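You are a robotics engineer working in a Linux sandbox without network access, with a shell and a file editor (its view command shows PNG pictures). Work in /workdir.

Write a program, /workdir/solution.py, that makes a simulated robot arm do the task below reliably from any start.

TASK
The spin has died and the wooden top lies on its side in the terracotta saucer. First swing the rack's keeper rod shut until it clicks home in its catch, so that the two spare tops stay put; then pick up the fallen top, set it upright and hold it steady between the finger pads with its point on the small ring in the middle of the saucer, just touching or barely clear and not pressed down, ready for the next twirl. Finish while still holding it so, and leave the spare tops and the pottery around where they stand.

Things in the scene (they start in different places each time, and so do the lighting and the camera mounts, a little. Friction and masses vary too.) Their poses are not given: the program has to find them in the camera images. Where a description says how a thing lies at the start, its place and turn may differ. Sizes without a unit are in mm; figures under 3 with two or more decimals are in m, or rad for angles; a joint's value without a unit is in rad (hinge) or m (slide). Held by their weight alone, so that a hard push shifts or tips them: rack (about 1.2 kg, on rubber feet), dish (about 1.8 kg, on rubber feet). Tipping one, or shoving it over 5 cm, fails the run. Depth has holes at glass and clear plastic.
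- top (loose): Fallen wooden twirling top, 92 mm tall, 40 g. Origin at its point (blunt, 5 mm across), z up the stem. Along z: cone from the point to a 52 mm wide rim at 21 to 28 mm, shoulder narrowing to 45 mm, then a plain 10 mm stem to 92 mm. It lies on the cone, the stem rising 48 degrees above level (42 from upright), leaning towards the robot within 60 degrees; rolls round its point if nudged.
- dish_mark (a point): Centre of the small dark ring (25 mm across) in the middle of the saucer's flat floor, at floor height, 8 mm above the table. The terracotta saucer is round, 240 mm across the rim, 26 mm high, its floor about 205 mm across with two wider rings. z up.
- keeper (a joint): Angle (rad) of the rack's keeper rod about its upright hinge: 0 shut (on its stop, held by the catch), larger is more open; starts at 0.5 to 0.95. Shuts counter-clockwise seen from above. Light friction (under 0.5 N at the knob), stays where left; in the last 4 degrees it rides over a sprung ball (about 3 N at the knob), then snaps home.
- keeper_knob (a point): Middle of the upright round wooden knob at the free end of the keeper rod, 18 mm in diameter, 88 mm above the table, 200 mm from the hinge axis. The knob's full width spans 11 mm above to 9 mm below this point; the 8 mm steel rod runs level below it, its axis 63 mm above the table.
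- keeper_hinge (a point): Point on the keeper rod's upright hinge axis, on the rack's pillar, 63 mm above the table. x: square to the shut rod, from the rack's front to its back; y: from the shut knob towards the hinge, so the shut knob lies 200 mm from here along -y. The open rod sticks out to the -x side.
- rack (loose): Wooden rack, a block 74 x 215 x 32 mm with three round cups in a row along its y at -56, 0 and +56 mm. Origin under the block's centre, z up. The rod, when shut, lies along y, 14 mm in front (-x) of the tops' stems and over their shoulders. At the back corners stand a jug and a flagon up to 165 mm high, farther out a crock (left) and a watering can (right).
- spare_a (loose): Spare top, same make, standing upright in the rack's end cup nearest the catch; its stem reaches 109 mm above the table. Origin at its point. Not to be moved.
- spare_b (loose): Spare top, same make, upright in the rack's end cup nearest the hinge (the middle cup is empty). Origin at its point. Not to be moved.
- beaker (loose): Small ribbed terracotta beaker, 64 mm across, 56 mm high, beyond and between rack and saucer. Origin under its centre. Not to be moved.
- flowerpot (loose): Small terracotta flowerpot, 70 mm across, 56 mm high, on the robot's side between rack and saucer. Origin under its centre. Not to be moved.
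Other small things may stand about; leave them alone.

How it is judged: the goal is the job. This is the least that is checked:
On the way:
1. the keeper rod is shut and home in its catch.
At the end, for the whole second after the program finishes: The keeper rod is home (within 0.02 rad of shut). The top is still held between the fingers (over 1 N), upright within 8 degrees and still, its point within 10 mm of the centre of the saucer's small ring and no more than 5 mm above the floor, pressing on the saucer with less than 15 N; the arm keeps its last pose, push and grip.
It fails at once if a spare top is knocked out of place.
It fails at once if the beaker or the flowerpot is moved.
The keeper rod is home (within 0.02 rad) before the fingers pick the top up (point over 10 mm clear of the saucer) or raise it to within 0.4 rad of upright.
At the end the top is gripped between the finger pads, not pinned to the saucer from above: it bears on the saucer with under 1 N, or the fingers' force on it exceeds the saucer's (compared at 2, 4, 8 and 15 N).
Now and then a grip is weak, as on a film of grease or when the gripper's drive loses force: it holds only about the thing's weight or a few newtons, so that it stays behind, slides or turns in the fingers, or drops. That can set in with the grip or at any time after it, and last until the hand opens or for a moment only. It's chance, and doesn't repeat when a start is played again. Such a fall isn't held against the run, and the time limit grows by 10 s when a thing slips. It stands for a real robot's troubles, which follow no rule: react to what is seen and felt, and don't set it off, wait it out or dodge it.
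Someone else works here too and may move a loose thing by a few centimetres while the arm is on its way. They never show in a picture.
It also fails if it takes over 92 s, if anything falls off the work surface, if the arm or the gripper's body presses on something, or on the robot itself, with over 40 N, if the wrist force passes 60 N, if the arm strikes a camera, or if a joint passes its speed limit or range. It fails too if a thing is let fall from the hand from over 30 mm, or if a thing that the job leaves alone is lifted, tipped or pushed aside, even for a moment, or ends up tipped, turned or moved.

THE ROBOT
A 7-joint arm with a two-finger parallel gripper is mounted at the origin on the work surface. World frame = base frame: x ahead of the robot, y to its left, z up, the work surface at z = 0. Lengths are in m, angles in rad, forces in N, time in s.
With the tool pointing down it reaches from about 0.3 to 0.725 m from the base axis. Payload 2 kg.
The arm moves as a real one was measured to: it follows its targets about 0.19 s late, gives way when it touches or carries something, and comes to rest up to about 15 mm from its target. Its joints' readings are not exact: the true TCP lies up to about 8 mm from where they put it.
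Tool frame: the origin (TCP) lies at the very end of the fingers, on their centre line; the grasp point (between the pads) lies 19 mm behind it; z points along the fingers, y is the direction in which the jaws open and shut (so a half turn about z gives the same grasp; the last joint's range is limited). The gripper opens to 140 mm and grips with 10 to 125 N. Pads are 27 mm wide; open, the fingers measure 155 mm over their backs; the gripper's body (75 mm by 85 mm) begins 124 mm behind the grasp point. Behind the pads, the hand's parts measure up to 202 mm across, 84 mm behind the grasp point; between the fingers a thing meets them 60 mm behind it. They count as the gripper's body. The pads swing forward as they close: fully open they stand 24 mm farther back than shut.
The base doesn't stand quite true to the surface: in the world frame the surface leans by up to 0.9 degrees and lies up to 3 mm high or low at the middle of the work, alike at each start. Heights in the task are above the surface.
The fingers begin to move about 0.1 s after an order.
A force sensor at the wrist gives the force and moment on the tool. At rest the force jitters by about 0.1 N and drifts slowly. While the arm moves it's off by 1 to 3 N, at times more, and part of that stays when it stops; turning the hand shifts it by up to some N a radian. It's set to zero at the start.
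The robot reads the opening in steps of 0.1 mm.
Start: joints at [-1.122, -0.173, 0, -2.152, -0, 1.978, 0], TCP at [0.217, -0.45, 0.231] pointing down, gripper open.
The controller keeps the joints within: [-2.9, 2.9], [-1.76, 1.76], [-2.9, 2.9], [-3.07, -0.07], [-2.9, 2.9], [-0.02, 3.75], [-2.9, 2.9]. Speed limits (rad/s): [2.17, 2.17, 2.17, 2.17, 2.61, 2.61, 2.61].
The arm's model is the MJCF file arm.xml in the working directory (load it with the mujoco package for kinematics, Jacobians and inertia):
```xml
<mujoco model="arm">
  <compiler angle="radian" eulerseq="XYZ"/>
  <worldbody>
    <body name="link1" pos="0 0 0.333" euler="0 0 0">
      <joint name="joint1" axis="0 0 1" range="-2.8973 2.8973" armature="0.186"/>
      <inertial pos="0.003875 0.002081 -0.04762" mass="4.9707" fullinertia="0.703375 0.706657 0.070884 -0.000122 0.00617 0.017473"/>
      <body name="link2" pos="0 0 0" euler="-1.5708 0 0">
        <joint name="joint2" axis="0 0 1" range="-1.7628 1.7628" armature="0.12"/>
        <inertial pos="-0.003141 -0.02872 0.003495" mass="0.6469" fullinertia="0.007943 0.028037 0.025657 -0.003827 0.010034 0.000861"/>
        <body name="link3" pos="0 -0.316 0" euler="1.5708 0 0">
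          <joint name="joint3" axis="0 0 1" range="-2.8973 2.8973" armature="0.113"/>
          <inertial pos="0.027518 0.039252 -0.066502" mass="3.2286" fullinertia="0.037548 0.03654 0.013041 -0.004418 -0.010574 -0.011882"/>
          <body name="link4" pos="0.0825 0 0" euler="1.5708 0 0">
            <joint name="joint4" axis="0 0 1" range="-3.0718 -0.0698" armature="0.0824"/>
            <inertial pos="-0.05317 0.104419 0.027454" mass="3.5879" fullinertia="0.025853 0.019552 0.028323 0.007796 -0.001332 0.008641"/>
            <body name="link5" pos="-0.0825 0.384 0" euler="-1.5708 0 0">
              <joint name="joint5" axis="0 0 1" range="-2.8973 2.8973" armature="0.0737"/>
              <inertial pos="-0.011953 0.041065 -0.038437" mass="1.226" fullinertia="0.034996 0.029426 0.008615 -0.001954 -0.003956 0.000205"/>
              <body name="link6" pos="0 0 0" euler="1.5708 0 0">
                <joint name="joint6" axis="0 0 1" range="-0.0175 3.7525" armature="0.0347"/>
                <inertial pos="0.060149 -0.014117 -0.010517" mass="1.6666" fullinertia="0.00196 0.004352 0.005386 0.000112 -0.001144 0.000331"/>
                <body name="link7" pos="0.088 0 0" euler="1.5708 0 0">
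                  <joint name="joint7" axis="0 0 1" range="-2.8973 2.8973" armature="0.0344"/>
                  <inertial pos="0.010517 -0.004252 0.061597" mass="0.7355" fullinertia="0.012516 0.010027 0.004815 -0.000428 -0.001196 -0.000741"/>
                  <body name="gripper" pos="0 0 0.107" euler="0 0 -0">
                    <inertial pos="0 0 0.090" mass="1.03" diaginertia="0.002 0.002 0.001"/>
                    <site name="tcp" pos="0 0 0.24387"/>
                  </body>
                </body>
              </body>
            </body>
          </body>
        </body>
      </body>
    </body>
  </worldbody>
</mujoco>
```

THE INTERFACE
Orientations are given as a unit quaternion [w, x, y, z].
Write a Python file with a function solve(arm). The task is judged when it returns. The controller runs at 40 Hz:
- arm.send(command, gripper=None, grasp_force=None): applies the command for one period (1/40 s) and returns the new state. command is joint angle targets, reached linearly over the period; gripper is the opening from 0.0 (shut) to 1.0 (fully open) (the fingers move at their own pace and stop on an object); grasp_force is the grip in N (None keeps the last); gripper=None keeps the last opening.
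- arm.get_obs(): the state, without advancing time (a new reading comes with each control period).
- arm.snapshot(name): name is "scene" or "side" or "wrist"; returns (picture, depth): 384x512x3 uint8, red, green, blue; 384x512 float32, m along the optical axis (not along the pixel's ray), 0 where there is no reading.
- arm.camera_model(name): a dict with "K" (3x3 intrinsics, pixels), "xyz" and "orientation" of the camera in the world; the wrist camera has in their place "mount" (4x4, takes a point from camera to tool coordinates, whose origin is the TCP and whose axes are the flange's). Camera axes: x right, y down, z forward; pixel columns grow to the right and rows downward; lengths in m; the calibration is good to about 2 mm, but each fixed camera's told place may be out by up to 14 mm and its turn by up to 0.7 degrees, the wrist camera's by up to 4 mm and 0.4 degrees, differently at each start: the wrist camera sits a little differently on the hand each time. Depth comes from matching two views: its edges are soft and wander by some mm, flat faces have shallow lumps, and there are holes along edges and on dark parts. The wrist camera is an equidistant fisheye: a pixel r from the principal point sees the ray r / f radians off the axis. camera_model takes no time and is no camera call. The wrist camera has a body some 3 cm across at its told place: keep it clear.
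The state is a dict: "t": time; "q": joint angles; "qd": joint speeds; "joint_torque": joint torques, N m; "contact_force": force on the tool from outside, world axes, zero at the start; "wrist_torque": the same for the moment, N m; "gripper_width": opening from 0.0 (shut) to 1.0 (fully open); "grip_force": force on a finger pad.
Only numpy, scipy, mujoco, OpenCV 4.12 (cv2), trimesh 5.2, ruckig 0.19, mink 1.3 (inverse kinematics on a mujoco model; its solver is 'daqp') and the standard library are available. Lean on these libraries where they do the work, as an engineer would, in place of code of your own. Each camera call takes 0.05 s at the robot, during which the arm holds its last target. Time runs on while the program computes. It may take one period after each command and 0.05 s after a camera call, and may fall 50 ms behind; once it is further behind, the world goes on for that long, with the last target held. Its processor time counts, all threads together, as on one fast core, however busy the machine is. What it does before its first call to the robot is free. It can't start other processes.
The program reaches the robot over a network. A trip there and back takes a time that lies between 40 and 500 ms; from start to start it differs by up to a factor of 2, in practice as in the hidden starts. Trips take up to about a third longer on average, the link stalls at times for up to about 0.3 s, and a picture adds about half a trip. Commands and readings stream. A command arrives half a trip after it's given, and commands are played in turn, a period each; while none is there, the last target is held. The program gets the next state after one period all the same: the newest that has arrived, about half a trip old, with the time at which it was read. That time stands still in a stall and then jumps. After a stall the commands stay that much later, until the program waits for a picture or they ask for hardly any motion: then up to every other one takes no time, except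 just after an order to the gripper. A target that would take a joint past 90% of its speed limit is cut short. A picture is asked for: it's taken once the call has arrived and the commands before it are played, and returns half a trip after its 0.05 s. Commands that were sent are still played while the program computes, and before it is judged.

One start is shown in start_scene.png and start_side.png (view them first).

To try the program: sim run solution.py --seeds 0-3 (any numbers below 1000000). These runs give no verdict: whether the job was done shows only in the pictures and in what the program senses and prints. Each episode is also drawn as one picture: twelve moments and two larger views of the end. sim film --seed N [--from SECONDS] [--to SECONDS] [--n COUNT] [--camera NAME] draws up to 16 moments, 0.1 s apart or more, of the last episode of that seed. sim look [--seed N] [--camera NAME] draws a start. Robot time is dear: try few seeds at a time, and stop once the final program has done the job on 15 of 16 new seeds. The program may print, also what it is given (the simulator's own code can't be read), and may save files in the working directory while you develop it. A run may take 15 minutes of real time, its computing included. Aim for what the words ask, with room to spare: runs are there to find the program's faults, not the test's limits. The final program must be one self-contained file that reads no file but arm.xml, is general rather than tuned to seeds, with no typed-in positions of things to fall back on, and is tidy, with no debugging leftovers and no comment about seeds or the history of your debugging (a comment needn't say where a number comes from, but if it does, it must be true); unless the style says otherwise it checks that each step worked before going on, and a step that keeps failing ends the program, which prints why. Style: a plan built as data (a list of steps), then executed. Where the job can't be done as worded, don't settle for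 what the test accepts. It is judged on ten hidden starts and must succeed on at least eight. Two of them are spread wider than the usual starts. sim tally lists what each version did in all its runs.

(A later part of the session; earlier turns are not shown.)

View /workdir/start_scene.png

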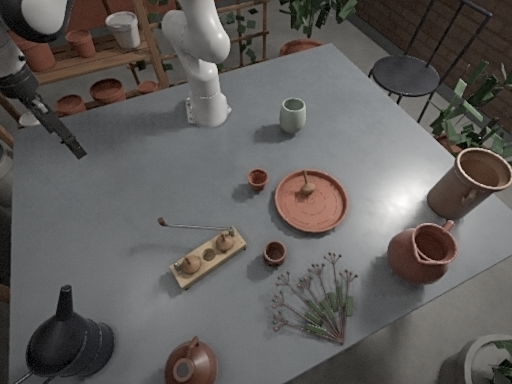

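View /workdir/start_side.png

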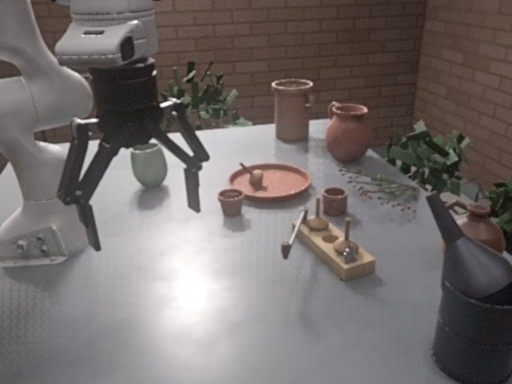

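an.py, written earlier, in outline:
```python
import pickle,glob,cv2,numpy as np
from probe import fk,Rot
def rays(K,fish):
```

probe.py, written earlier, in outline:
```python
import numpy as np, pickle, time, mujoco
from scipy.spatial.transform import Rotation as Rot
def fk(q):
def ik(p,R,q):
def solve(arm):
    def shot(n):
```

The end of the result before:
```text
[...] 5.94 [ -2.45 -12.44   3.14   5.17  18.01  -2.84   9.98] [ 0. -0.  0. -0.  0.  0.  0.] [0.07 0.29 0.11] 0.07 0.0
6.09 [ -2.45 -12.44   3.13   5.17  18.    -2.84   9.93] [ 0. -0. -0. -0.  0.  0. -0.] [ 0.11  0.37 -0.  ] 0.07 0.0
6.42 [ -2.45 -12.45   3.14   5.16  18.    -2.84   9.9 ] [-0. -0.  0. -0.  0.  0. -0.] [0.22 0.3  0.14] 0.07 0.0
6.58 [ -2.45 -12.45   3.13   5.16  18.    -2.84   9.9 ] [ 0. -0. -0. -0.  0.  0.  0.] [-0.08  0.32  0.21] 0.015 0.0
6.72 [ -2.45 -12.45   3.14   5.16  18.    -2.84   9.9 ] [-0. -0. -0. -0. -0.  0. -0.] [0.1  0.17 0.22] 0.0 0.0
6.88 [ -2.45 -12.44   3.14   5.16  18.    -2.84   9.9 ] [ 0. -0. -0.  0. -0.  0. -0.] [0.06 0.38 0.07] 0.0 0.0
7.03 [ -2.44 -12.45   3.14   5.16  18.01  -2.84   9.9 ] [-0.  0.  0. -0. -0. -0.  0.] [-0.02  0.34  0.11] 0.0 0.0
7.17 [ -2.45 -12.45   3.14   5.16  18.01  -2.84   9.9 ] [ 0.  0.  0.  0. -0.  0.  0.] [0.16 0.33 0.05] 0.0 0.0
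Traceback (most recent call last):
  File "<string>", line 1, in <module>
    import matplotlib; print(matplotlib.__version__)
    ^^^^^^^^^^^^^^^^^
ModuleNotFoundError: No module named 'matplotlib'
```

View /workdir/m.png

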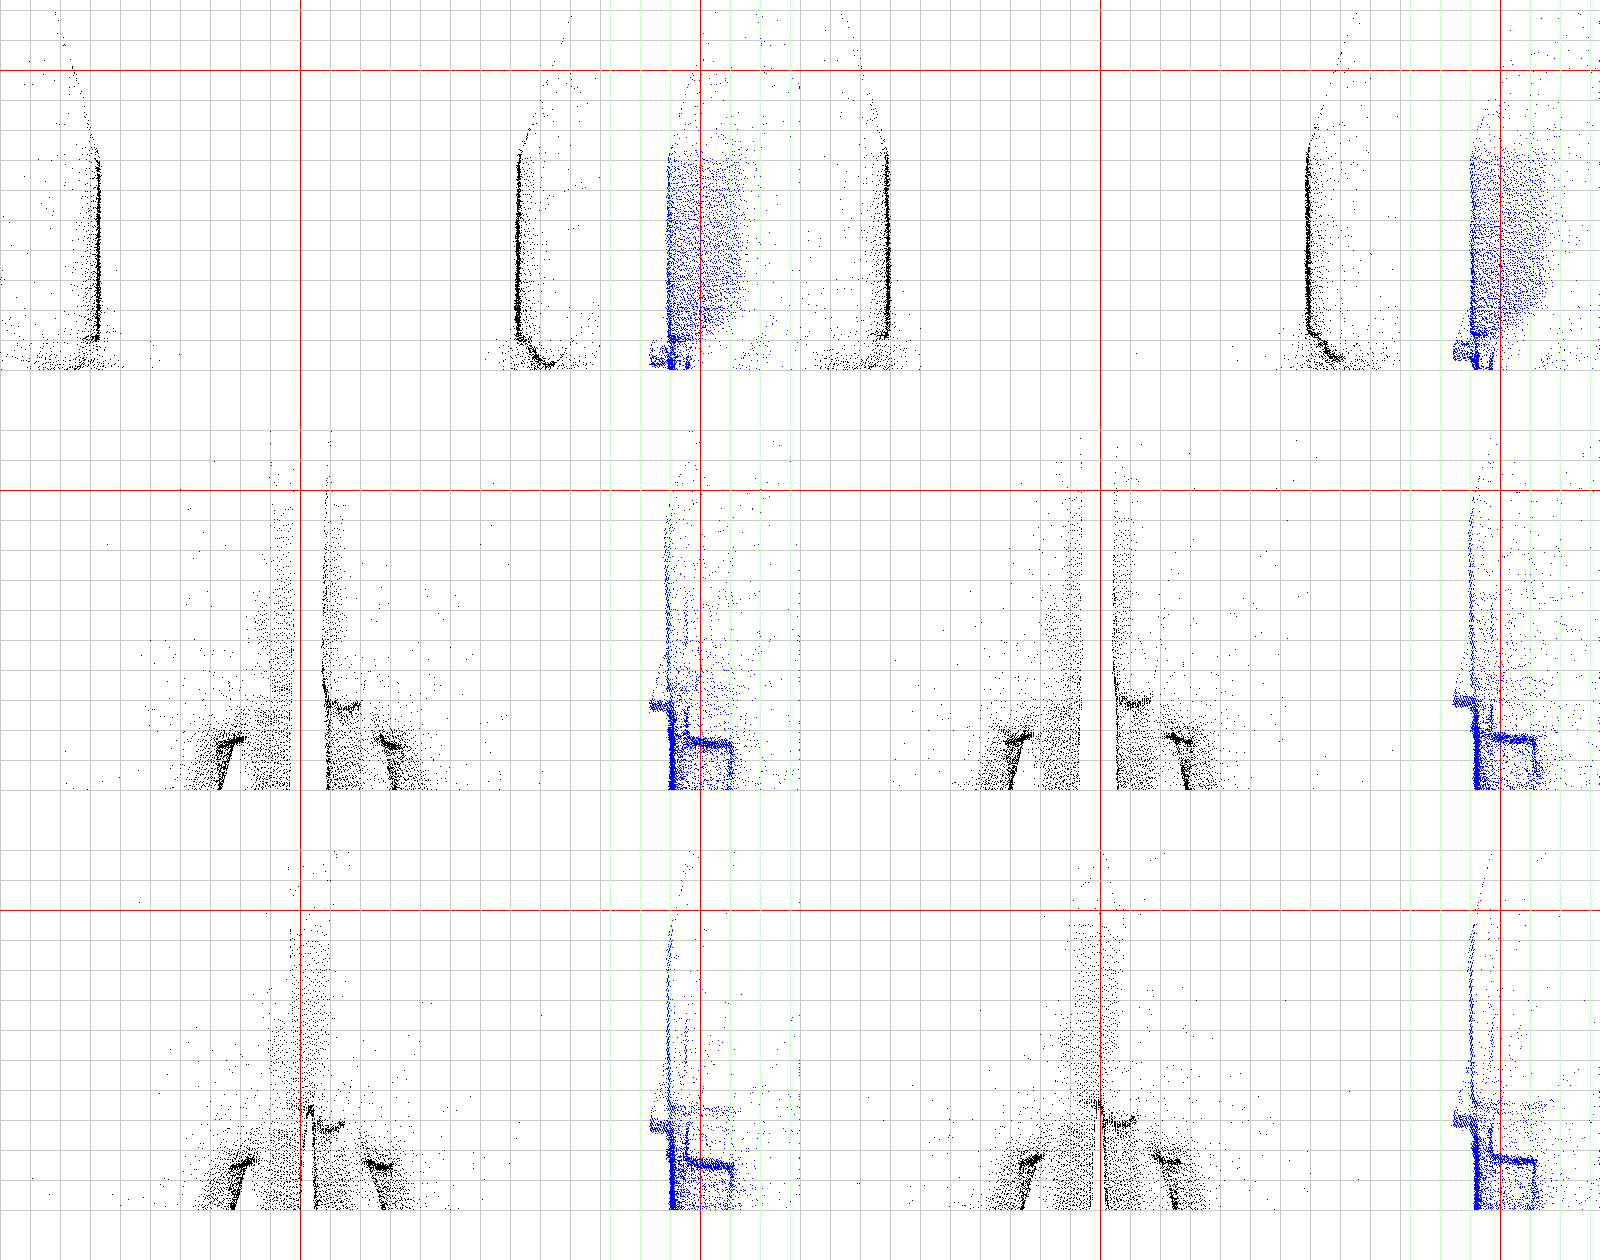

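```bash
cd /workdir; cat > an3.py <<'E'
from an import *
import mujoco
from probe import m,d
np.set_printoptions(linewidth=200,suppress=True,precision=2)
for f in sorted(glob.glob('data/probe*')):
  o=pickle.load(open(f,'rb'))
  print(np.diff([ob['t'] for c,ob in o['log']])[:40]*1000)
  for c,ob in o['log'][:220:8]:
    q=ob['q'];fk(q);J=np.zeros((6,7)); mujoco.mj_jacSite(m,d,J[:3],J[3:],0)
    p=d.site_xpos[0]-d.site_xmat[0].reshape(3,3)[:,2]*.24387
    Jf=np.zeros((6,7)); mujoco.mj_jac(m,d,Jf[:3],Jf[3:],p,8)
    d.qvel[:]=0;mujoco.mj_forward(m,d)
    K=lambda J,k:np.diag([40,30,50,25,35,25,10])+J.T@np.diag([k]*3+[15]*3)@J
    print(f"{ob['t']:.2f}",ob['joint_torque']-d.qfrc_bias,K(Jf,750)@(c-q),K(Jf,400)@(c-q),ob['qd'])
E
python an3.py
```

```text
[25. 25. 25. 25. 25. 25. 25. 25. 25. 25. 25. 25. 25. 25. 25. 25. 25. 25. 25. 25. 25. 25. 25. 25. 25. 25. 25. 25. 25. 25. 25. 25. 25. 25. 25. 25. 25. 25. 25. 25.]
0.50 [ 0.15 -0.24  0.16  0.14  0.02  0.02  0.05] [ 0.01  0.    0.01 -0.    0.    0.   -0.  ] [ 0.  0.  0. -0.  0.  0. -0.] [-0. -0. -0. -0.  0. -0. -0.]
0.70 [ 0.21  0.01  0.21 -0.01  0.01 -0.02  0.04] [ 2.11  0.02  2.17 -0.14  0.17 -0.01 -0.25] [ 1.31 -0.    1.34 -0.09  0.07  0.01 -0.25] [ 0.  0.  0.  0.  0.  0. -0.]
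0.90 [ 1.66 -0.17  1.64 -0.02  0.11  0.03 -0.29] [11.73 -0.04 12.02 -0.68  0.96 -0.01 -1.42] [ 7.3  -0.11  7.44 -0.44  0.4   0.08 -1.42] [ 0.02  0.01  0.02  0.    0.   -0.   -0.  ]
1.10 [ 2.46 -0.16  2.45 -0.44  0.44  0.09 -0.46] [25.58  0.24 26.14 -2.03  2.18 -0.07 -3.23] [15.94 -0.06 16.19 -1.3   0.96  0.17 -3.23] [ 0.13  0.    0.11 -0.   -0.   -0.   -0.1 ]
1.30 [ 2.39 -0.52  2.36 -0.51  0.97  0.42 -0.48] [37.11  0.17 37.89 -3.25  3.44  0.03 -4.79] [23.15 -0.24 23.47 -2.07  1.67  0.42 -4.79] [ 0.25 -0.    0.21 -0.03 -0.   -0.   -0.21]
1.50 [ 1.9  -1.08  1.86 -0.56  0.95  0.57 -0.48] [43.28 -0.63 44.11 -3.81  4.04  0.17 -5.77] [27.04 -0.84 27.37 -2.45  1.99  0.68 -5.77] [ 0.35  0.    0.29 -0.06  0.06  0.05 -0.31]
1.70 [ 1.2  -1.77  1.16 -0.54  0.9   0.55 -0.47] [42.83 -1.86 43.55 -3.8   3.8   0.01 -5.94] [26.83 -1.63 27.09 -2.49  1.83  0.63 -5.94] [ 0.39 -0.    0.32 -0.07  0.07  0.07 -0.36]
1.90 [ 0.43 -2.3   0.4  -0.44  0.88  0.56 -0.44] [35.93 -3.09 36.43 -3.22  3.09 -0.07 -5.26] [22.57 -2.4  22.73 -2.17  1.49  0.57 -5.26] [ 0.37 -0.01  0.3  -0.09  0.06  0.07 -0.35]
2.10 [-0.25 -2.02 -0.27 -0.34  0.84  0.59 -0.41] [24.28 -3.43 24.54 -2.34  2.18  0.02 -3.93] [15.33 -2.58 15.39 -1.62  1.14  0.56 -3.93] [ 0.3  -0.04  0.23 -0.09  0.05  0.06 -0.3 ]
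2.30 [-0.62 -1.63 -0.62 -0.27  0.84  0.63 -0.38] [11.42 -3.01 11.47 -1.42  1.36  0.25 -2.32] [ 7.29 -2.26  7.28 -1.02  0.89  0.61 -2.32] [ 0.18 -0.04  0.14 -0.07  0.03  0.04 -0.21]
2.50 [-0.45 -1.5  -0.45 -0.23  0.85  0.64 -0.37] [ 2.31 -2.63  2.25 -0.64  0.87  0.45 -1.04] [ 1.55 -1.96  1.52 -0.51  0.79  0.66 -1.04] [ 0.07 -0.02  0.05 -0.04  0.01  0.02 -0.11]
2.70 [ 0.23 -1.63  0.2  -0.28  0.88  0.63 -0.39] [ 0.29 -2.56  0.21 -0.29  0.83  0.52 -0.56] [ 0.23 -1.88  0.2  -0.29  0.83  0.66 -0.56] [-0.   -0.    0.   -0.   -0.    0.01 -0.04]
2.90 [ 0.24 -1.65  0.2  -0.29  0.87  0.62 -0.4 ] [ 0.23 -2.62  0.16 -0.23  0.86  0.51 -0.46] [ 0.17 -1.91  0.14 -0.25  0.85  0.65 -0.46] [-0.   -0.    0.    0.   -0.   -0.   -0.01]
3.10 [ 0.25 -1.65  0.21 -0.29  0.87  0.62 -0.4 ] [ 0.22 -2.61  0.15 -0.23  0.86  0.51 -0.45] [ 0.16 -1.91  0.13 -0.26  0.86  0.65 -0.45] [-0. -0.  0.  0. -0. -0.  0.]
3.49 [ 0.24 -1.65  0.21 -0.3   0.88  0.62 -0.4 ] [ 0.29 -2.62  0.23 -0.22  0.87  0.51 -0.44] [ 0.2  -1.91  0.18 -0.25  0.87  0.65 -0.44] [ 0. -0. -0.  0. -0. -0. -0.]
3.69 [ 0.4  -1.66  0.4  -0.28  0.89  0.62 -0.38] [ 3.32 -3.    3.61  0.11  1.29  0.52 -0.3 ] [ 1.91 -2.13  2.22 -0.06  1.14  0.65 -0.3 ] [-0. -0. -0. -0.  0. -0. -0.]
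3.89 [ 1.82 -1.96  1.85 -0.04  0.95  0.62 -0.09] [13.01 -4.3  14.36  1.26  2.54  0.56  0.2 ] [ 7.38 -2.89  8.69  0.6   1.91  0.68  0.2 ] [ 0.01  0.    0.05 -0.    0.03  0.   -0.  ]
4.09 [ 2.57 -2.24  2.57  0.36  0.96  0.61  0.45] [25.02 -6.13 27.58  2.95  4.06  0.55  1.22] [14.09 -3.95 16.53  1.57  2.82  0.66  1.22] [ 0.08 -0.02  0.19  0.    0.07  0.01  0.17]
4.29 [ 2.34 -2.24  2.31  0.81  0.96  0.58  0.42] [33.96 -7.57 37.54  4.57  5.25  0.45  1.83] [19.08 -4.74 22.5   2.51  3.56  0.55  1.83] [ 0.18 -0.04  0.34 -0.    0.1   0.    0.44]
4.49 [ 1.71 -2.07  1.67  1.26  0.93  0.55  0.4 ] [37.66 -8.2  41.75  5.78  5.79  0.27  2.09] [21.11 -5.04 25.05  3.22  3.92  0.39  2.09] [ 0.23 -0.05  0.44  0.    0.12  0.    0.59]
4.69 [ 1.04 -1.79  0.96  1.25  0.91  0.47  0.39] [35.9  -7.81 39.83  6.07  5.61  0.04  2.07] [20.07 -4.75 23.9   3.4   3.82  0.19  2.07] [ 0.24 -0.05  0.47  0.02  0.12 -0.    0.64]
4.89 [ 0.33 -1.41  0.2   1.16  0.88  0.35  0.38] [29.02 -6.53 32.2   5.31  4.72 -0.14  1.79] [16.14 -3.97 19.3   2.97  3.28  0.02  1.79] [ 0.22 -0.05  0.43  0.02  0.11  0.    0.59]
5.09 [-0.3  -1.03 -0.45  1.19  0.88  0.3   0.37] [18.54 -4.76 20.55  4.19  3.36 -0.07  1.32] [10.21 -2.91 12.28  2.35  2.44  0.02  1.32] [ 0.17 -0.05  0.33  0.01  0.08  0.    0.45]
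5.29 [-0.58 -0.79 -0.74  1.26  0.86  0.28  0.37] [ 7.74 -3.02  8.51  3.09  1.96  0.21  0.8 ] [ 4.12 -1.88  5.03  1.76  1.55  0.15  0.8 ] [ 0.09 -0.03  0.19  0.    0.05  0.    0.26]
5.49 [-0.3  -0.8  -0.45  1.31  0.88  0.28  0.37] [ 1.34 -2.03  1.31  2.45  1.1   0.42  0.46] [ 0.54 -1.28  0.69  1.42  1.01  0.27  0.46] [ 0.02 -0.01  0.05  0.    0.02  0.    0.08]
5.69 [ 0.16 -0.89  0.15  1.35  0.91  0.25  0.4 ] [ 0.66 -1.94  0.47  2.4   0.97  0.45  0.37] [ 0.18 -1.23  0.19  1.4   0.92  0.29  0.37] [-0.    0.   -0.    0.   -0.    0.    0.01]
5.89 [ 0.17 -0.9   0.15  1.36  0.92  0.26  0.4 ] [ 0.66 -1.94  0.48  2.4   0.96  0.45  0.35] [ 0.19 -1.24  0.19  1.4   0.91  0.29  0.35] [0. 0. 0. 0. 0. 0. 0.]
6.09 [ 0.16 -0.9   0.14  1.35  0.92  0.26  0.4 ] [ 0.66 -1.94  0.48  2.41  0.96  0.45  0.35] [ 0.19 -1.24  0.19  1.4   0.91  0.29  0.35] [ 0. -0. -0. -0.  0.  0. -0.]
[25.  16.7 33.3 25.  25.  25.  25.  16.7 33.3 25.  25.  25.  25.  25.  25.  25.  25.  16.7 33.3 16.7 33.3 25.  25.  25.  25.  25.  25.  25.  25.  16.7 33.3 25.  25.  25.  25.  25.  25.  25.  25.
 25. ]
0.72 [ 0.15 -0.24  0.15  0.14  0.02  0.01  0.05] [ 0.  0.  0. -0.  0.  0. -0.] [ 0.  0.  0. -0. -0.  0. -0.] [ 0.  0.  0.  0.  0. -0.  0.]
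0.92 [ 0.14 -0.11  0.16  0.07  0.02 -0.01  0.04] [ 2.12  0.06  2.17 -0.17  0.17 -0.01 -0.25] [ 1.31  0.02  1.34 -0.1   0.07  0.01 -0.25] [ 0.  0.  0. -0.  0. -0. -0.]
1.12 [ 1.21 -0.15  1.21  0.03  0.08  0.02 -0.17] [11.99  0.06 12.29 -0.75  0.98 -0.02 -1.44] [ 7.45 -0.05  7.6  -0.48  0.41  0.07 -1.44] [ 0.01  0.01  0.01 -0.    0.    0.   -0.  ]
1.32 [ 2.39 -0.16  2.37 -0.35  0.34  0.06 -0.46] [28.02  0.32 28.67 -2.11  2.34 -0.09 -3.49] [17.45 -0.02 17.76 -1.34  1.    0.16 -3.49] [ 0.1   0.    0.09 -0.   -0.   -0.   -0.07]
1.52 [ 2.46 -0.4   2.42 -0.51  0.82  0.32 -0.48] [42.28  0.45 43.21 -3.6   3.76 -0.06 -5.36] [26.35 -0.09 26.76 -2.29  1.74  0.36 -5.36] [ 0.23 -0.    0.19 -0.02  0.    0.   -0.18]
1.73 [ 2.05 -0.94  2.01 -0.55  0.97  0.58 -0.49] [50.58 -0.24 51.61 -4.32  4.66  0.13 -6.59] [31.56 -0.62 32.   -2.76  2.25  0.68 -6.59] [ 0.33 -0.    0.27 -0.05  0.05  0.03 -0.29]
1.92 [ 1.43 -1.55  1.38 -0.55  0.91  0.55 -0.47] [52.52 -1.4  53.49 -4.51  4.61 -0.02 -7.05] [32.84 -1.38 33.23 -2.92  2.17  0.67 -7.05] [ 0.39  0.    0.31 -0.07  0.07  0.07 -0.35]
2.12 [ 0.63 -2.24  0.58 -0.48  0.88  0.56 -0.45] [43.95 -2.82 44.63 -3.8   3.71 -0.13 -6.2 ] [27.55 -2.25 27.8  -2.53  1.74  0.58 -6.2 ] [ 0.39 -0.    0.31 -0.08  0.07  0.07 -0.36]
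2.33 [-0.09 -2.14 -0.11 -0.35  0.86  0.58 -0.42] [30.78 -3.46 31.17 -2.79  2.64 -0.07 -4.71] [19.38 -2.62 19.5  -1.91  1.3   0.55 -4.71] [ 0.32 -0.03  0.25 -0.09  0.06  0.06 -0.32]
2.52 [-0.55 -1.71 -0.57 -0.29  0.83  0.62 -0.39] [16.28 -3.16 16.42 -1.77  1.66  0.15 -2.94] [10.33 -2.37 10.36 -1.25  0.98  0.59 -2.94] [ 0.22 -0.05  0.17 -0.08  0.03  0.04 -0.23]
2.73 [-0.54 -1.5  -0.53 -0.24  0.84  0.64 -0.38] [ 3.99 -2.69  3.96 -0.81  0.95  0.41 -1.3 ] [ 2.62 -2.01  2.59 -0.62  0.8   0.65 -1.3 ] [ 0.09 -0.03  0.07 -0.05  0.02  0.02 -0.13]
2.92 [ 0.17 -1.58  0.14 -0.26  0.86  0.63 -0.38] [ 0.43 -2.56  0.36 -0.35  0.82  0.51 -0.63] [ 0.33 -1.88  0.3  -0.33  0.81  0.67 -0.63] [ 0.01 -0.    0.   -0.01  0.    0.01 -0.06]
3.12 [ 0.29 -1.65  0.26 -0.29  0.87  0.62 -0.39] [ 0.32 -2.62  0.25 -0.23  0.86  0.51 -0.48] [ 0.23 -1.91  0.2  -0.26  0.85  0.66 -0.48] [-0.   -0.   -0.   -0.   -0.    0.   -0.01]
3.33 [ 0.29 -1.66  0.27 -0.3   0.88  0.62 -0.4 ] [ 0.3  -2.62  0.23 -0.23  0.87  0.51 -0.45] [ 0.21 -1.91  0.18 -0.26  0.86  0.65 -0.45] [ 0. -0.  0. -0.  0.  0. -0.]
3.80 [ 0.29 -1.65  0.27 -0.3   0.88  0.62 -0.4 ] [ 0.37 -2.63  0.31 -0.22  0.88  0.51 -0.44] [ 0.25 -1.92  0.23 -0.25  0.87  0.65 -0.44] [-0.  0.  0. -0. -0. -0.  0.]
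3.99 [ 0.32 -1.62  0.29 -0.33  0.88  0.6  -0.39] [ 3.41 -3.01  3.7   0.11  1.3   0.52 -0.3 ] [ 1.96 -2.14  2.27 -0.06  1.14  0.66 -0.3 ] [ 0. -0. -0.  0.  0.  0. -0.]
4.19 [ 1.42 -1.84  1.48 -0.14  0.93  0.62 -0.24] [13.58 -4.32 15.04  1.27  2.66  0.57  0.17] [ 7.71 -2.89  9.11  0.61  1.99  0.68  0.17] [-0.   -0.    0.02 -0.    0.02  0.    0.  ]
4.40 [ 2.44 -2.19  2.42  0.25  0.94  0.61  0.46] [27.48 -6.36 30.37  3.11  4.43  0.57  1.23] [15.5  -4.08 18.24  1.67  3.08  0.68  1.23] [ 0.06 -0.01  0.15 -0.    0.07  0.    0.09]
4.60 [ 2.47 -2.25  2.46  0.68  0.96  0.58  0.43] [38.84 -8.13 42.98  4.93  5.92  0.46  2.01] [21.85 -5.07 25.79  2.72  4.    0.57  2.01] [ 0.16 -0.03  0.3  -0.    0.09  0.01  0.39]
4.80 [ 1.79 -2.07  1.77  1.09  0.95  0.57  0.41] [44.6  -9.04 49.49  6.32  6.76  0.26  2.39] [25.04 -5.54 29.72  3.53  4.55  0.4   2.39] [ 0.21 -0.05  0.4  -0.    0.11  0.01  0.54]
5.00 [ 1.4  -1.91  1.32  1.33  0.93  0.51  0.39] [44.27 -8.96 49.14  6.96  6.73  0.02  2.43] [24.81 -5.42 29.52  3.9   4.54  0.2   2.43] [ 0.24 -0.05  0.47  0.02  0.12 -0.    0.63]
5.20 [ 0.54 -1.53  0.42  1.16  0.89  0.39  0.37] [36.85 -7.7  40.9   6.22  5.77 -0.22  2.13] [20.58 -4.64 24.55  3.48  3.94 -0.    2.13] [ 0.23 -0.05  0.45  0.02  0.11 -0.    0.61]
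5.40 [-0.16 -1.12 -0.3   1.17  0.87  0.32  0.36] [24.59 -5.67 27.28  4.85  4.17 -0.19  1.59] [13.62 -3.44 16.34  2.71  2.94 -0.04  1.59] [ 0.18 -0.05  0.36  0.01  0.09 -0.    0.49]
5.60 [-0.56 -0.83 -0.71  1.24  0.86  0.29  0.36] [11.32 -3.57 12.51  3.45  2.43  0.1   0.97] [ 6.14 -2.2   7.44  1.96  1.85  0.1   0.97] [ 0.11 -0.04  0.23  0.    0.06 -0.    0.31]
5.80 [-0.45 -0.76 -0.59  1.3   0.87  0.29  0.37] [ 2.47 -2.2   2.6   2.56  1.25  0.39  0.53] [ 1.17 -1.39  1.46  1.48  1.11  0.25  0.53] [ 0.04 -0.02  0.09 -0.    0.02  0.    0.12]
6.00 [ 0.16 -0.91  0.14  1.34  0.91  0.27  0.4 ] [ 0.65 -1.94  0.47  2.41  0.97  0.46  0.38] [ 0.18 -1.24  0.18  1.4   0.92  0.3   0.38] [-0.    0.   -0.   -0.    0.   -0.    0.01]
6.20 [ 0.16 -0.9   0.14  1.36  0.92  0.27  0.4 ] [ 0.66 -1.94  0.48  2.41  0.96  0.46  0.35] [ 0.19 -1.24  0.19  1.4   0.91  0.3   0.35] [ 0.  0.  0.  0.  0.  0. -0.]
6.40 [ 0.16 -0.91  0.15  1.35  0.92  0.26  0.4 ] [ 0.67 -1.94  0.49  2.41  0.96  0.46  0.35] [ 0.19 -1.24  0.2   1.4   0.91  0.29  0.35] [-0.  0.  0.  0.  0. -0.  0.]
```

```bash
cd /workdir; cat > ident.py <<'E'
import numpy as np,pickle,mujoco
from scipy.spatial.transform import Rotation as Rot
E
sed -n '3,14p' probe.py >> ident.py; cat >> ident.py <<'E'
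def solve(arm):
    q=np.array(arm.get_obs()['q']); log=[]; out=dict(cams={n:arm.camera_model(n) for n in('scene','side','wrist')},shots=[],log=log)
    def shot(n):
        im,dp=arm.snapshot(n); out['shots'].append((n,im,dp,arm.get_obs()))
    shot('scene');shot('wrist')
    rng=np.random.default_rng(0)
    def go(q1,T,n=0):
        nonlocal q
        for i in range(int(T*40)+n):
            s=min(1,(i+1)/(T*40)); s=s**3*(10-15*s+6*s*s); c=q+(q1-q)*s
            log.append((c,arm.send(c)))
        q=q1
    D=np.diag([1.,-1,-1])
    for p,R in (([.42,-.2,.25],D),([.6,0,.25],D),([.5,.2,.25],Rot.from_euler('y',-.7).as_matrix()@D)):
        q0=ik(np.array(p),R,q); go(q0,2,30); shot('wrist')
        for k in range(5): go(q0+(-1)**k*rng.choice([-1,1],7)*rng.uniform(.04,.09,7),[1.,2,1.5,2,.8][k],24)
    pickle.dump(out,open('data/ident.pkl','wb'))
E
sim run ident.py --seeds 3
cat > an4.py <<'E'
from an import *
import mujoco
from probe import m,d
from scipy.signal import savgol_filter as sg
np.set_printoptions(linewidth=200,suppress=True,precision=3)
o=pickle.load(open('data/ident.pkl','rb'))
C=np.array([c for c,_ in o['log']]);t=np.array([b['t'] for _,b in o['log']]);Q=np.array([b['q'] for _,b in o['log']]);T=np.array([b['joint_torque'] for _,b in o['log']])
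print(np.percentile(np.diff(t),[0,1,50,99,100]))
V=sg(Q,7,3,1,.025,axis=0);A=sg(Q,9,3,2,.025,axis=0)
Js=[];G=[];Ma=[]
for q,v,a in zip(Q,V,A):
    d.qpos[:]=q;d.qvel[:]=v;mujoco.mj_forward(m,d);Jf=np.zeros((6,7)); mujoco.mj_jacBody(m,d,Jf[:3],Jf[3:],8);Js.append(Jf);G.append(d.qfrc_bias.copy());r=np.zeros(7);mujoco.mj_mulM(m,d,r,a);Ma.append(r)
Js,G,Ma=map(np.array,(Js,G,Ma))
Kt=np.einsum('nki,nkj->nij',Js[:,:3],Js[:,:3]);Kr=np.einsum('nki,nkj->nij',Js[:,3:],Js[:,3:])
mv=lambda K,x:np.einsum('nij,nj->ni',K,x)
for lag in range(1,8):
    E=np.roll(C,lag,0)-Q
    X=np.concatenate([E[:,:,None]*np.eye(7),mv(Kt,E)[...,None],mv(Kr,E)[...,None],-V[:,:,None]*np.eye(7),-mv(Kt,V)[...,None],-mv(Kr,V)[...,None],np.ones_like(E)[:,:,None]*np.eye(7)],2)[10:].reshape(-1,25)
    y=(T-G)[10:].ravel();c=np.linalg.lstsq(X,y,rcond=None)[0];print(lag,np.std(X@c-y).round(3),c[:9],c[9:18],c[18:])
R=T-G-Ma
for j in range(7):
    print(j+1)
    for a,b in((0,520),(520,1040),(1040,1700)):
        s=slice(a,b);v=V[s,j];r=R[s,j]
        print('  ',[ (np.round(np.median(r[(v>lo)&(v<hi)]),2).item() if ((v>lo)&(v<hi)).any() else None) for lo,hi in((-1,-.1),(-.1,-.02),(-.02,-.002),(.002,.02),(.02,.1),(.1,1))],np.mean(G[s,j]).round(1))
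E
python an4.py
```

```text
seed 3: stopped at 0.00 s: the program stopped with an error, or used up its computing time (0.0 s)
  peaks (forces smoothed over 0.04 s; joint_speed as a share of its limit): {'wrist_N': 0.0, 'joint_speed': 0.0}
  printed:
    Traceback (most recent call last):
      File "/workdir/ident.py", line 15
        def solve(arm):
        ^^^
    IndentationError: expected an indented block after function definition on line 14
1 run
Traceback (most recent call last):
  File "/workdir/an4.py", line 6, in <module>
    o=pickle.load(open('data/ident.pkl','rb'))
                  ~~~~^^^^^^^^^^^^^^^^^^^^^^^
FileNotFoundError: [Errno 2] No such file or directory: 'data/ident.pkl'
```

```bash
cd /workdir; sed -i '14d' ident.py; sim run ident.py --seeds 3; python an4.py
```

```text
seed 3: ran (41.54 s)
  peaks (forces smoothed over 0.04 s; joint_speed as a share of its limit): {'wrist_N': 1.33, 'joint_speed': 0.42}
seed 3 drawn, picture: /workdir/pics/film_4_3.png
1 run
[0.    0.017 0.025 0.033 0.233]
1 0.332 [ 28.414  18.286  33.383  12.885  28.391  16.998  10.182 106.885   4.677] [ 8.285  5.5    8.936  3.844  5.963  3.638  2.508 14.074  0.976] [ 0.098 -0.31  -0.005  0.402 -0.046  0.025  0.011]
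2 0.297 [ 31.368  20.18   37.986  14.945  30.765  19.209  10.884 130.868   5.969] [ 8.533  5.91   9.528  4.414  6.171  3.921  2.541 16.87   1.233] [ 0.089 -0.248  0.002  0.359 -0.035  0.021  0.018]
3 0.255 [ 34.027  22.153  42.489  17.207  32.717  21.25   11.343 163.292   7.537] [ 8.53   6.29   9.845  4.997  6.13   4.034  2.46  20.342  1.503] [ 0.079 -0.169  0.01   0.303 -0.025  0.013  0.023]
4 0.207 [ 36.065  24.149  46.451  19.551  34.115  22.912  11.498 206.388   9.322] [ 8.195  6.617  9.765  5.556  5.823  3.925  2.261 24.366  1.756] [ 0.068 -0.072  0.018  0.231 -0.014 -0.001  0.028]
5 0.156 [ 37.182  26.115  49.415  21.796  34.926  24.041  11.352 260.814  11.162] [ 7.494  6.867  9.209  6.04   5.273  3.575  1.961 28.327  1.943] [ 0.056  0.043  0.028  0.143 -0.005 -0.02   0.031]
6 0.112 [ 37.273  28.023  51.111  23.731  35.265  24.623  11.004 322.782  12.757] [ 6.484  7.008  8.206  6.391  4.544  3.017  1.599 30.851  2.002] [ 0.047  0.168  0.039  0.046  0.002 -0.042  0.031]
7 0.108 [ 36.592  29.802  51.64   25.197  35.373  24.822  10.658 381.377  13.707] [ 5.342  6.978  6.912  6.543  3.715  2.331  1.23  29.99   1.885] [ 0.043  0.281  0.053 -0.041  0.006 -0.061  0.03 ]
1
   [-0.77, -0.73, -0.58, 0.76, 0.8, 0.87] -0.0
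   [-0.65, -0.6, -0.58, 0.85, 0.88, 0.97] 0.0
   [-0.75, -0.72, -0.66, 0.74, 0.76, 0.83] -0.1
2
   [-1.79, -1.74, -1.7, -0.0, 0.04, 0.1] -20.0
   [-2.17, -2.06, -2.04, 0.02, 0.07, 0.03] -29.2
   [-1.11, -1.05, -1.02, 0.1, 0.12, 0.16] -6.2
3
   [-0.81, -0.63, -0.58, 0.69, 0.74, 0.82] -2.6
   [None, -0.42, -0.41, 0.96, 1.02, 0.95] 1.6
   [-0.95, -0.98, -0.99, 0.58, 0.57, 0.85] -9.3
4
   [-0.37, -0.27, -0.28, 1.5, 1.47, 1.49] 23.8
   [-0.27, -0.29, -0.36, 1.45, 1.45, 1.51] 23.8
   [-0.3, -0.35, -0.32, 1.37, 1.39, 1.44] 21.2
5
   [-0.88, -0.87, -0.87, 0.89, 0.9, 0.9] 0.6
   [-0.85, -0.84, -0.84, 0.94, None, None] 0.6
   [-0.85, -0.86, -0.86, 0.9, 0.9, 0.93] 0.8
6
   [-0.64, -0.6, -0.59, 0.64, 0.65, 0.67] 2.5
   [-0.59, -0.57, -0.57, 0.65, 0.66, 0.66] 2.5
   [-0.59, -0.54, -0.51, 0.72, 0.72, 0.73] 3.5
7
   [-0.43, -0.4, -0.4, 0.4, 0.4, 0.4] -0.0
   [-0.42, -0.39, -0.4, 0.4, 0.4, 0.4] 0.0
   [-0.4, -0.4, -0.4, 0.4, 0.4, 0.39] 0.0
```

```bash
cd /workdir; cat > an5.py <<'E'
from an import *
from scipy.optimize import least_squares as ls
np.set_printoptions(linewidth=200,suppress=True,precision=4)
def level(o,s):
    P=cloud(o,s); ok=(s[2]>0)&(abs(P[...,2])<.02)&(P[...,0]>.2)&(P[...,0]<.75)&(abs(P[...,1])<.45)
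    Q=P[ok]; A=np.c_[Q[:,:2],np.ones(len(Q))]; w=np.ones(len(Q),bool)
    for t in(.01,.005,.003,.003):
        c=np.linalg.lstsq(A[w],Q[w,2],rcond=None)[0]; w=abs(A@c-Q[:,2])<t
    P[...,2]-=P[...,:2]@c[:2]+c[2]; return P[s[2]>0]
def plot(X,Y,sc,ox,oy,col=None,size=(500,800)):
    im=np.full(size+(3,),255,'u1')
    for g in range(-300,301,10):
        c=(0,0,255) if g==0 else (150,150,150) if g%50==0 else (225,225,225)
        cv2.line(im,(int(ox+g*sc),0),(int(ox+g*sc),size[0]),c);cv2.line(im,(0,int(oy-g*sc)),(size[1],int(oy-g*sc)),c)
    for i,(x,y) in enumerate(zip(X*1000,Y*1000)): cv2.circle(im,(int(ox+x*sc),int(oy-y*sc)),1,(0,0,0) if col is None else col[i].tolist(),-1)
    return im
if __name__=='__main__':
  fs=sorted(glob.glob('data/probe*'))
  o=pickle.load(open(fs[0],'rb'));P=level(o,o['shots'][3])
  P=P[(P[:,0]>.3)&(P[:,0]<.65)&(P[:,1]<-.02)&(P[:,1]>-.35)&(P[:,2]<.12)&(P[:,2]>.01)]
  T=P[abs(P[:,2]-.032)<.002]; T=T[T[:,0]>.45]; r=cv2.minAreaRect((T[:,:2]*1000).astype('f4'));print(r)
  a=np.radians(r[2] if r[1][0]<r[1][1] else r[2]-90); L=(P[:,:2]-np.array(r[0])/1000)@np.array([[np.cos(a),-np.sin(a)],[np.sin(a),np.cos(a)]])
  col=cv2.applyColorMap((P[:,2]/.12*255).astype('u1'),cv2.COLORMAP_TURBO)[:,0]
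  A=plot(L[:,1],L[:,0],3,400,120*1,col);A=plot(L[:,1],-L[:,0],2.8,400,390,col);B=plot(L[:,1],P[:,2],3.3,400,450)
  o=pickle.load(open(fs[1],'rb'));P=level(o,o['shots'][3]);P=P[(P[:,0]>.3)&(P[:,0]<.7)&(P[:,1]<-.05)&(P[:,1]>-.4)&(P[:,2]<.1)]
  R=P[abs(P[:,2]-.024)<.003];c=ls(lambda x:np.hypot(*(R[:,:2]-x[:2]).T)-x[2],[*R[:,:2].mean(0),.11],loss='cauchy',f_scale=.003).x;print(c)
  rr=np.hypot(*(P[:,:2]-c[:2]).T);C=plot(rr,P[:,2],5,10,450)
  T=P[(rr<.095)&(P[:,2]>.022)];tip=T[T[:,2]>.07].mean(0);b=T[T[:,2]<.055].mean(0);az=np.arctan2(*(tip-b)[1::-1]);ax=np.array([np.cos(az)*.669,np.sin(az)*.669,.743])
  def sr(x):
    ax=np.array([np.cos(x[3])*np.sin(x[4]),np.sin(x[3])*np.sin(x[4]),np.cos(x[4])]);D=T-x[:3];s=D@ax;return np.linalg.norm(D-s[:,None]*ax,axis=1),s
  pr=np.array([[0,0],[2.5,0],[26,21],[26,28],[17,38],[5,45],[5,92],[0,92]])/1000
  def res(x):
    X=np.c_[sr(x)];a=pr[:-1];e=np.diff(pr,axis=0);t=np.clip(((X[:,None]-a)*e).sum(2)/(e*e).sum(1),0,1);return np.linalg.norm(X[:,None]-a-t[...,None]*e,axis=2).min(1)
  x=ls(res,[*(tip-.088*ax),az,.733],loss='cauchy',f_scale=.001,x_scale=[1,1,1,20,20]).x;print(x)
  D=plot(*sr(x),5,100,490)
  cv2.imwrite('m.png',np.vstack([np.hstack([A,B]),np.hstack([C,D])]))
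  cv2.imwrite('m0.png',np.hstack([cv2.resize(pickle.load(open(fs[0],'rb'))['shots'][3][1][170:310,110:310,::-1],None,fx=5,fy=5,interpolation=cv2.INTER_CUBIC),cv2.resize(o['shots'][3][1][160:300,110:250,::-1],None,fx=5,fy=5,interpolation=cv2.INTER_CUBIC)]))
E
python an5.py
```

View /workdir/m.png

View /workdir/m0.png

```text
((538.8572998046875, -190.1532745361328), (311.01226806640625, 168.47413635253906), 89.58248138427734)
[ 0.5159 -0.2969  0.1139]
[ 0.5591 -0.2574  0.0096 -2.9175  0.7458]
```

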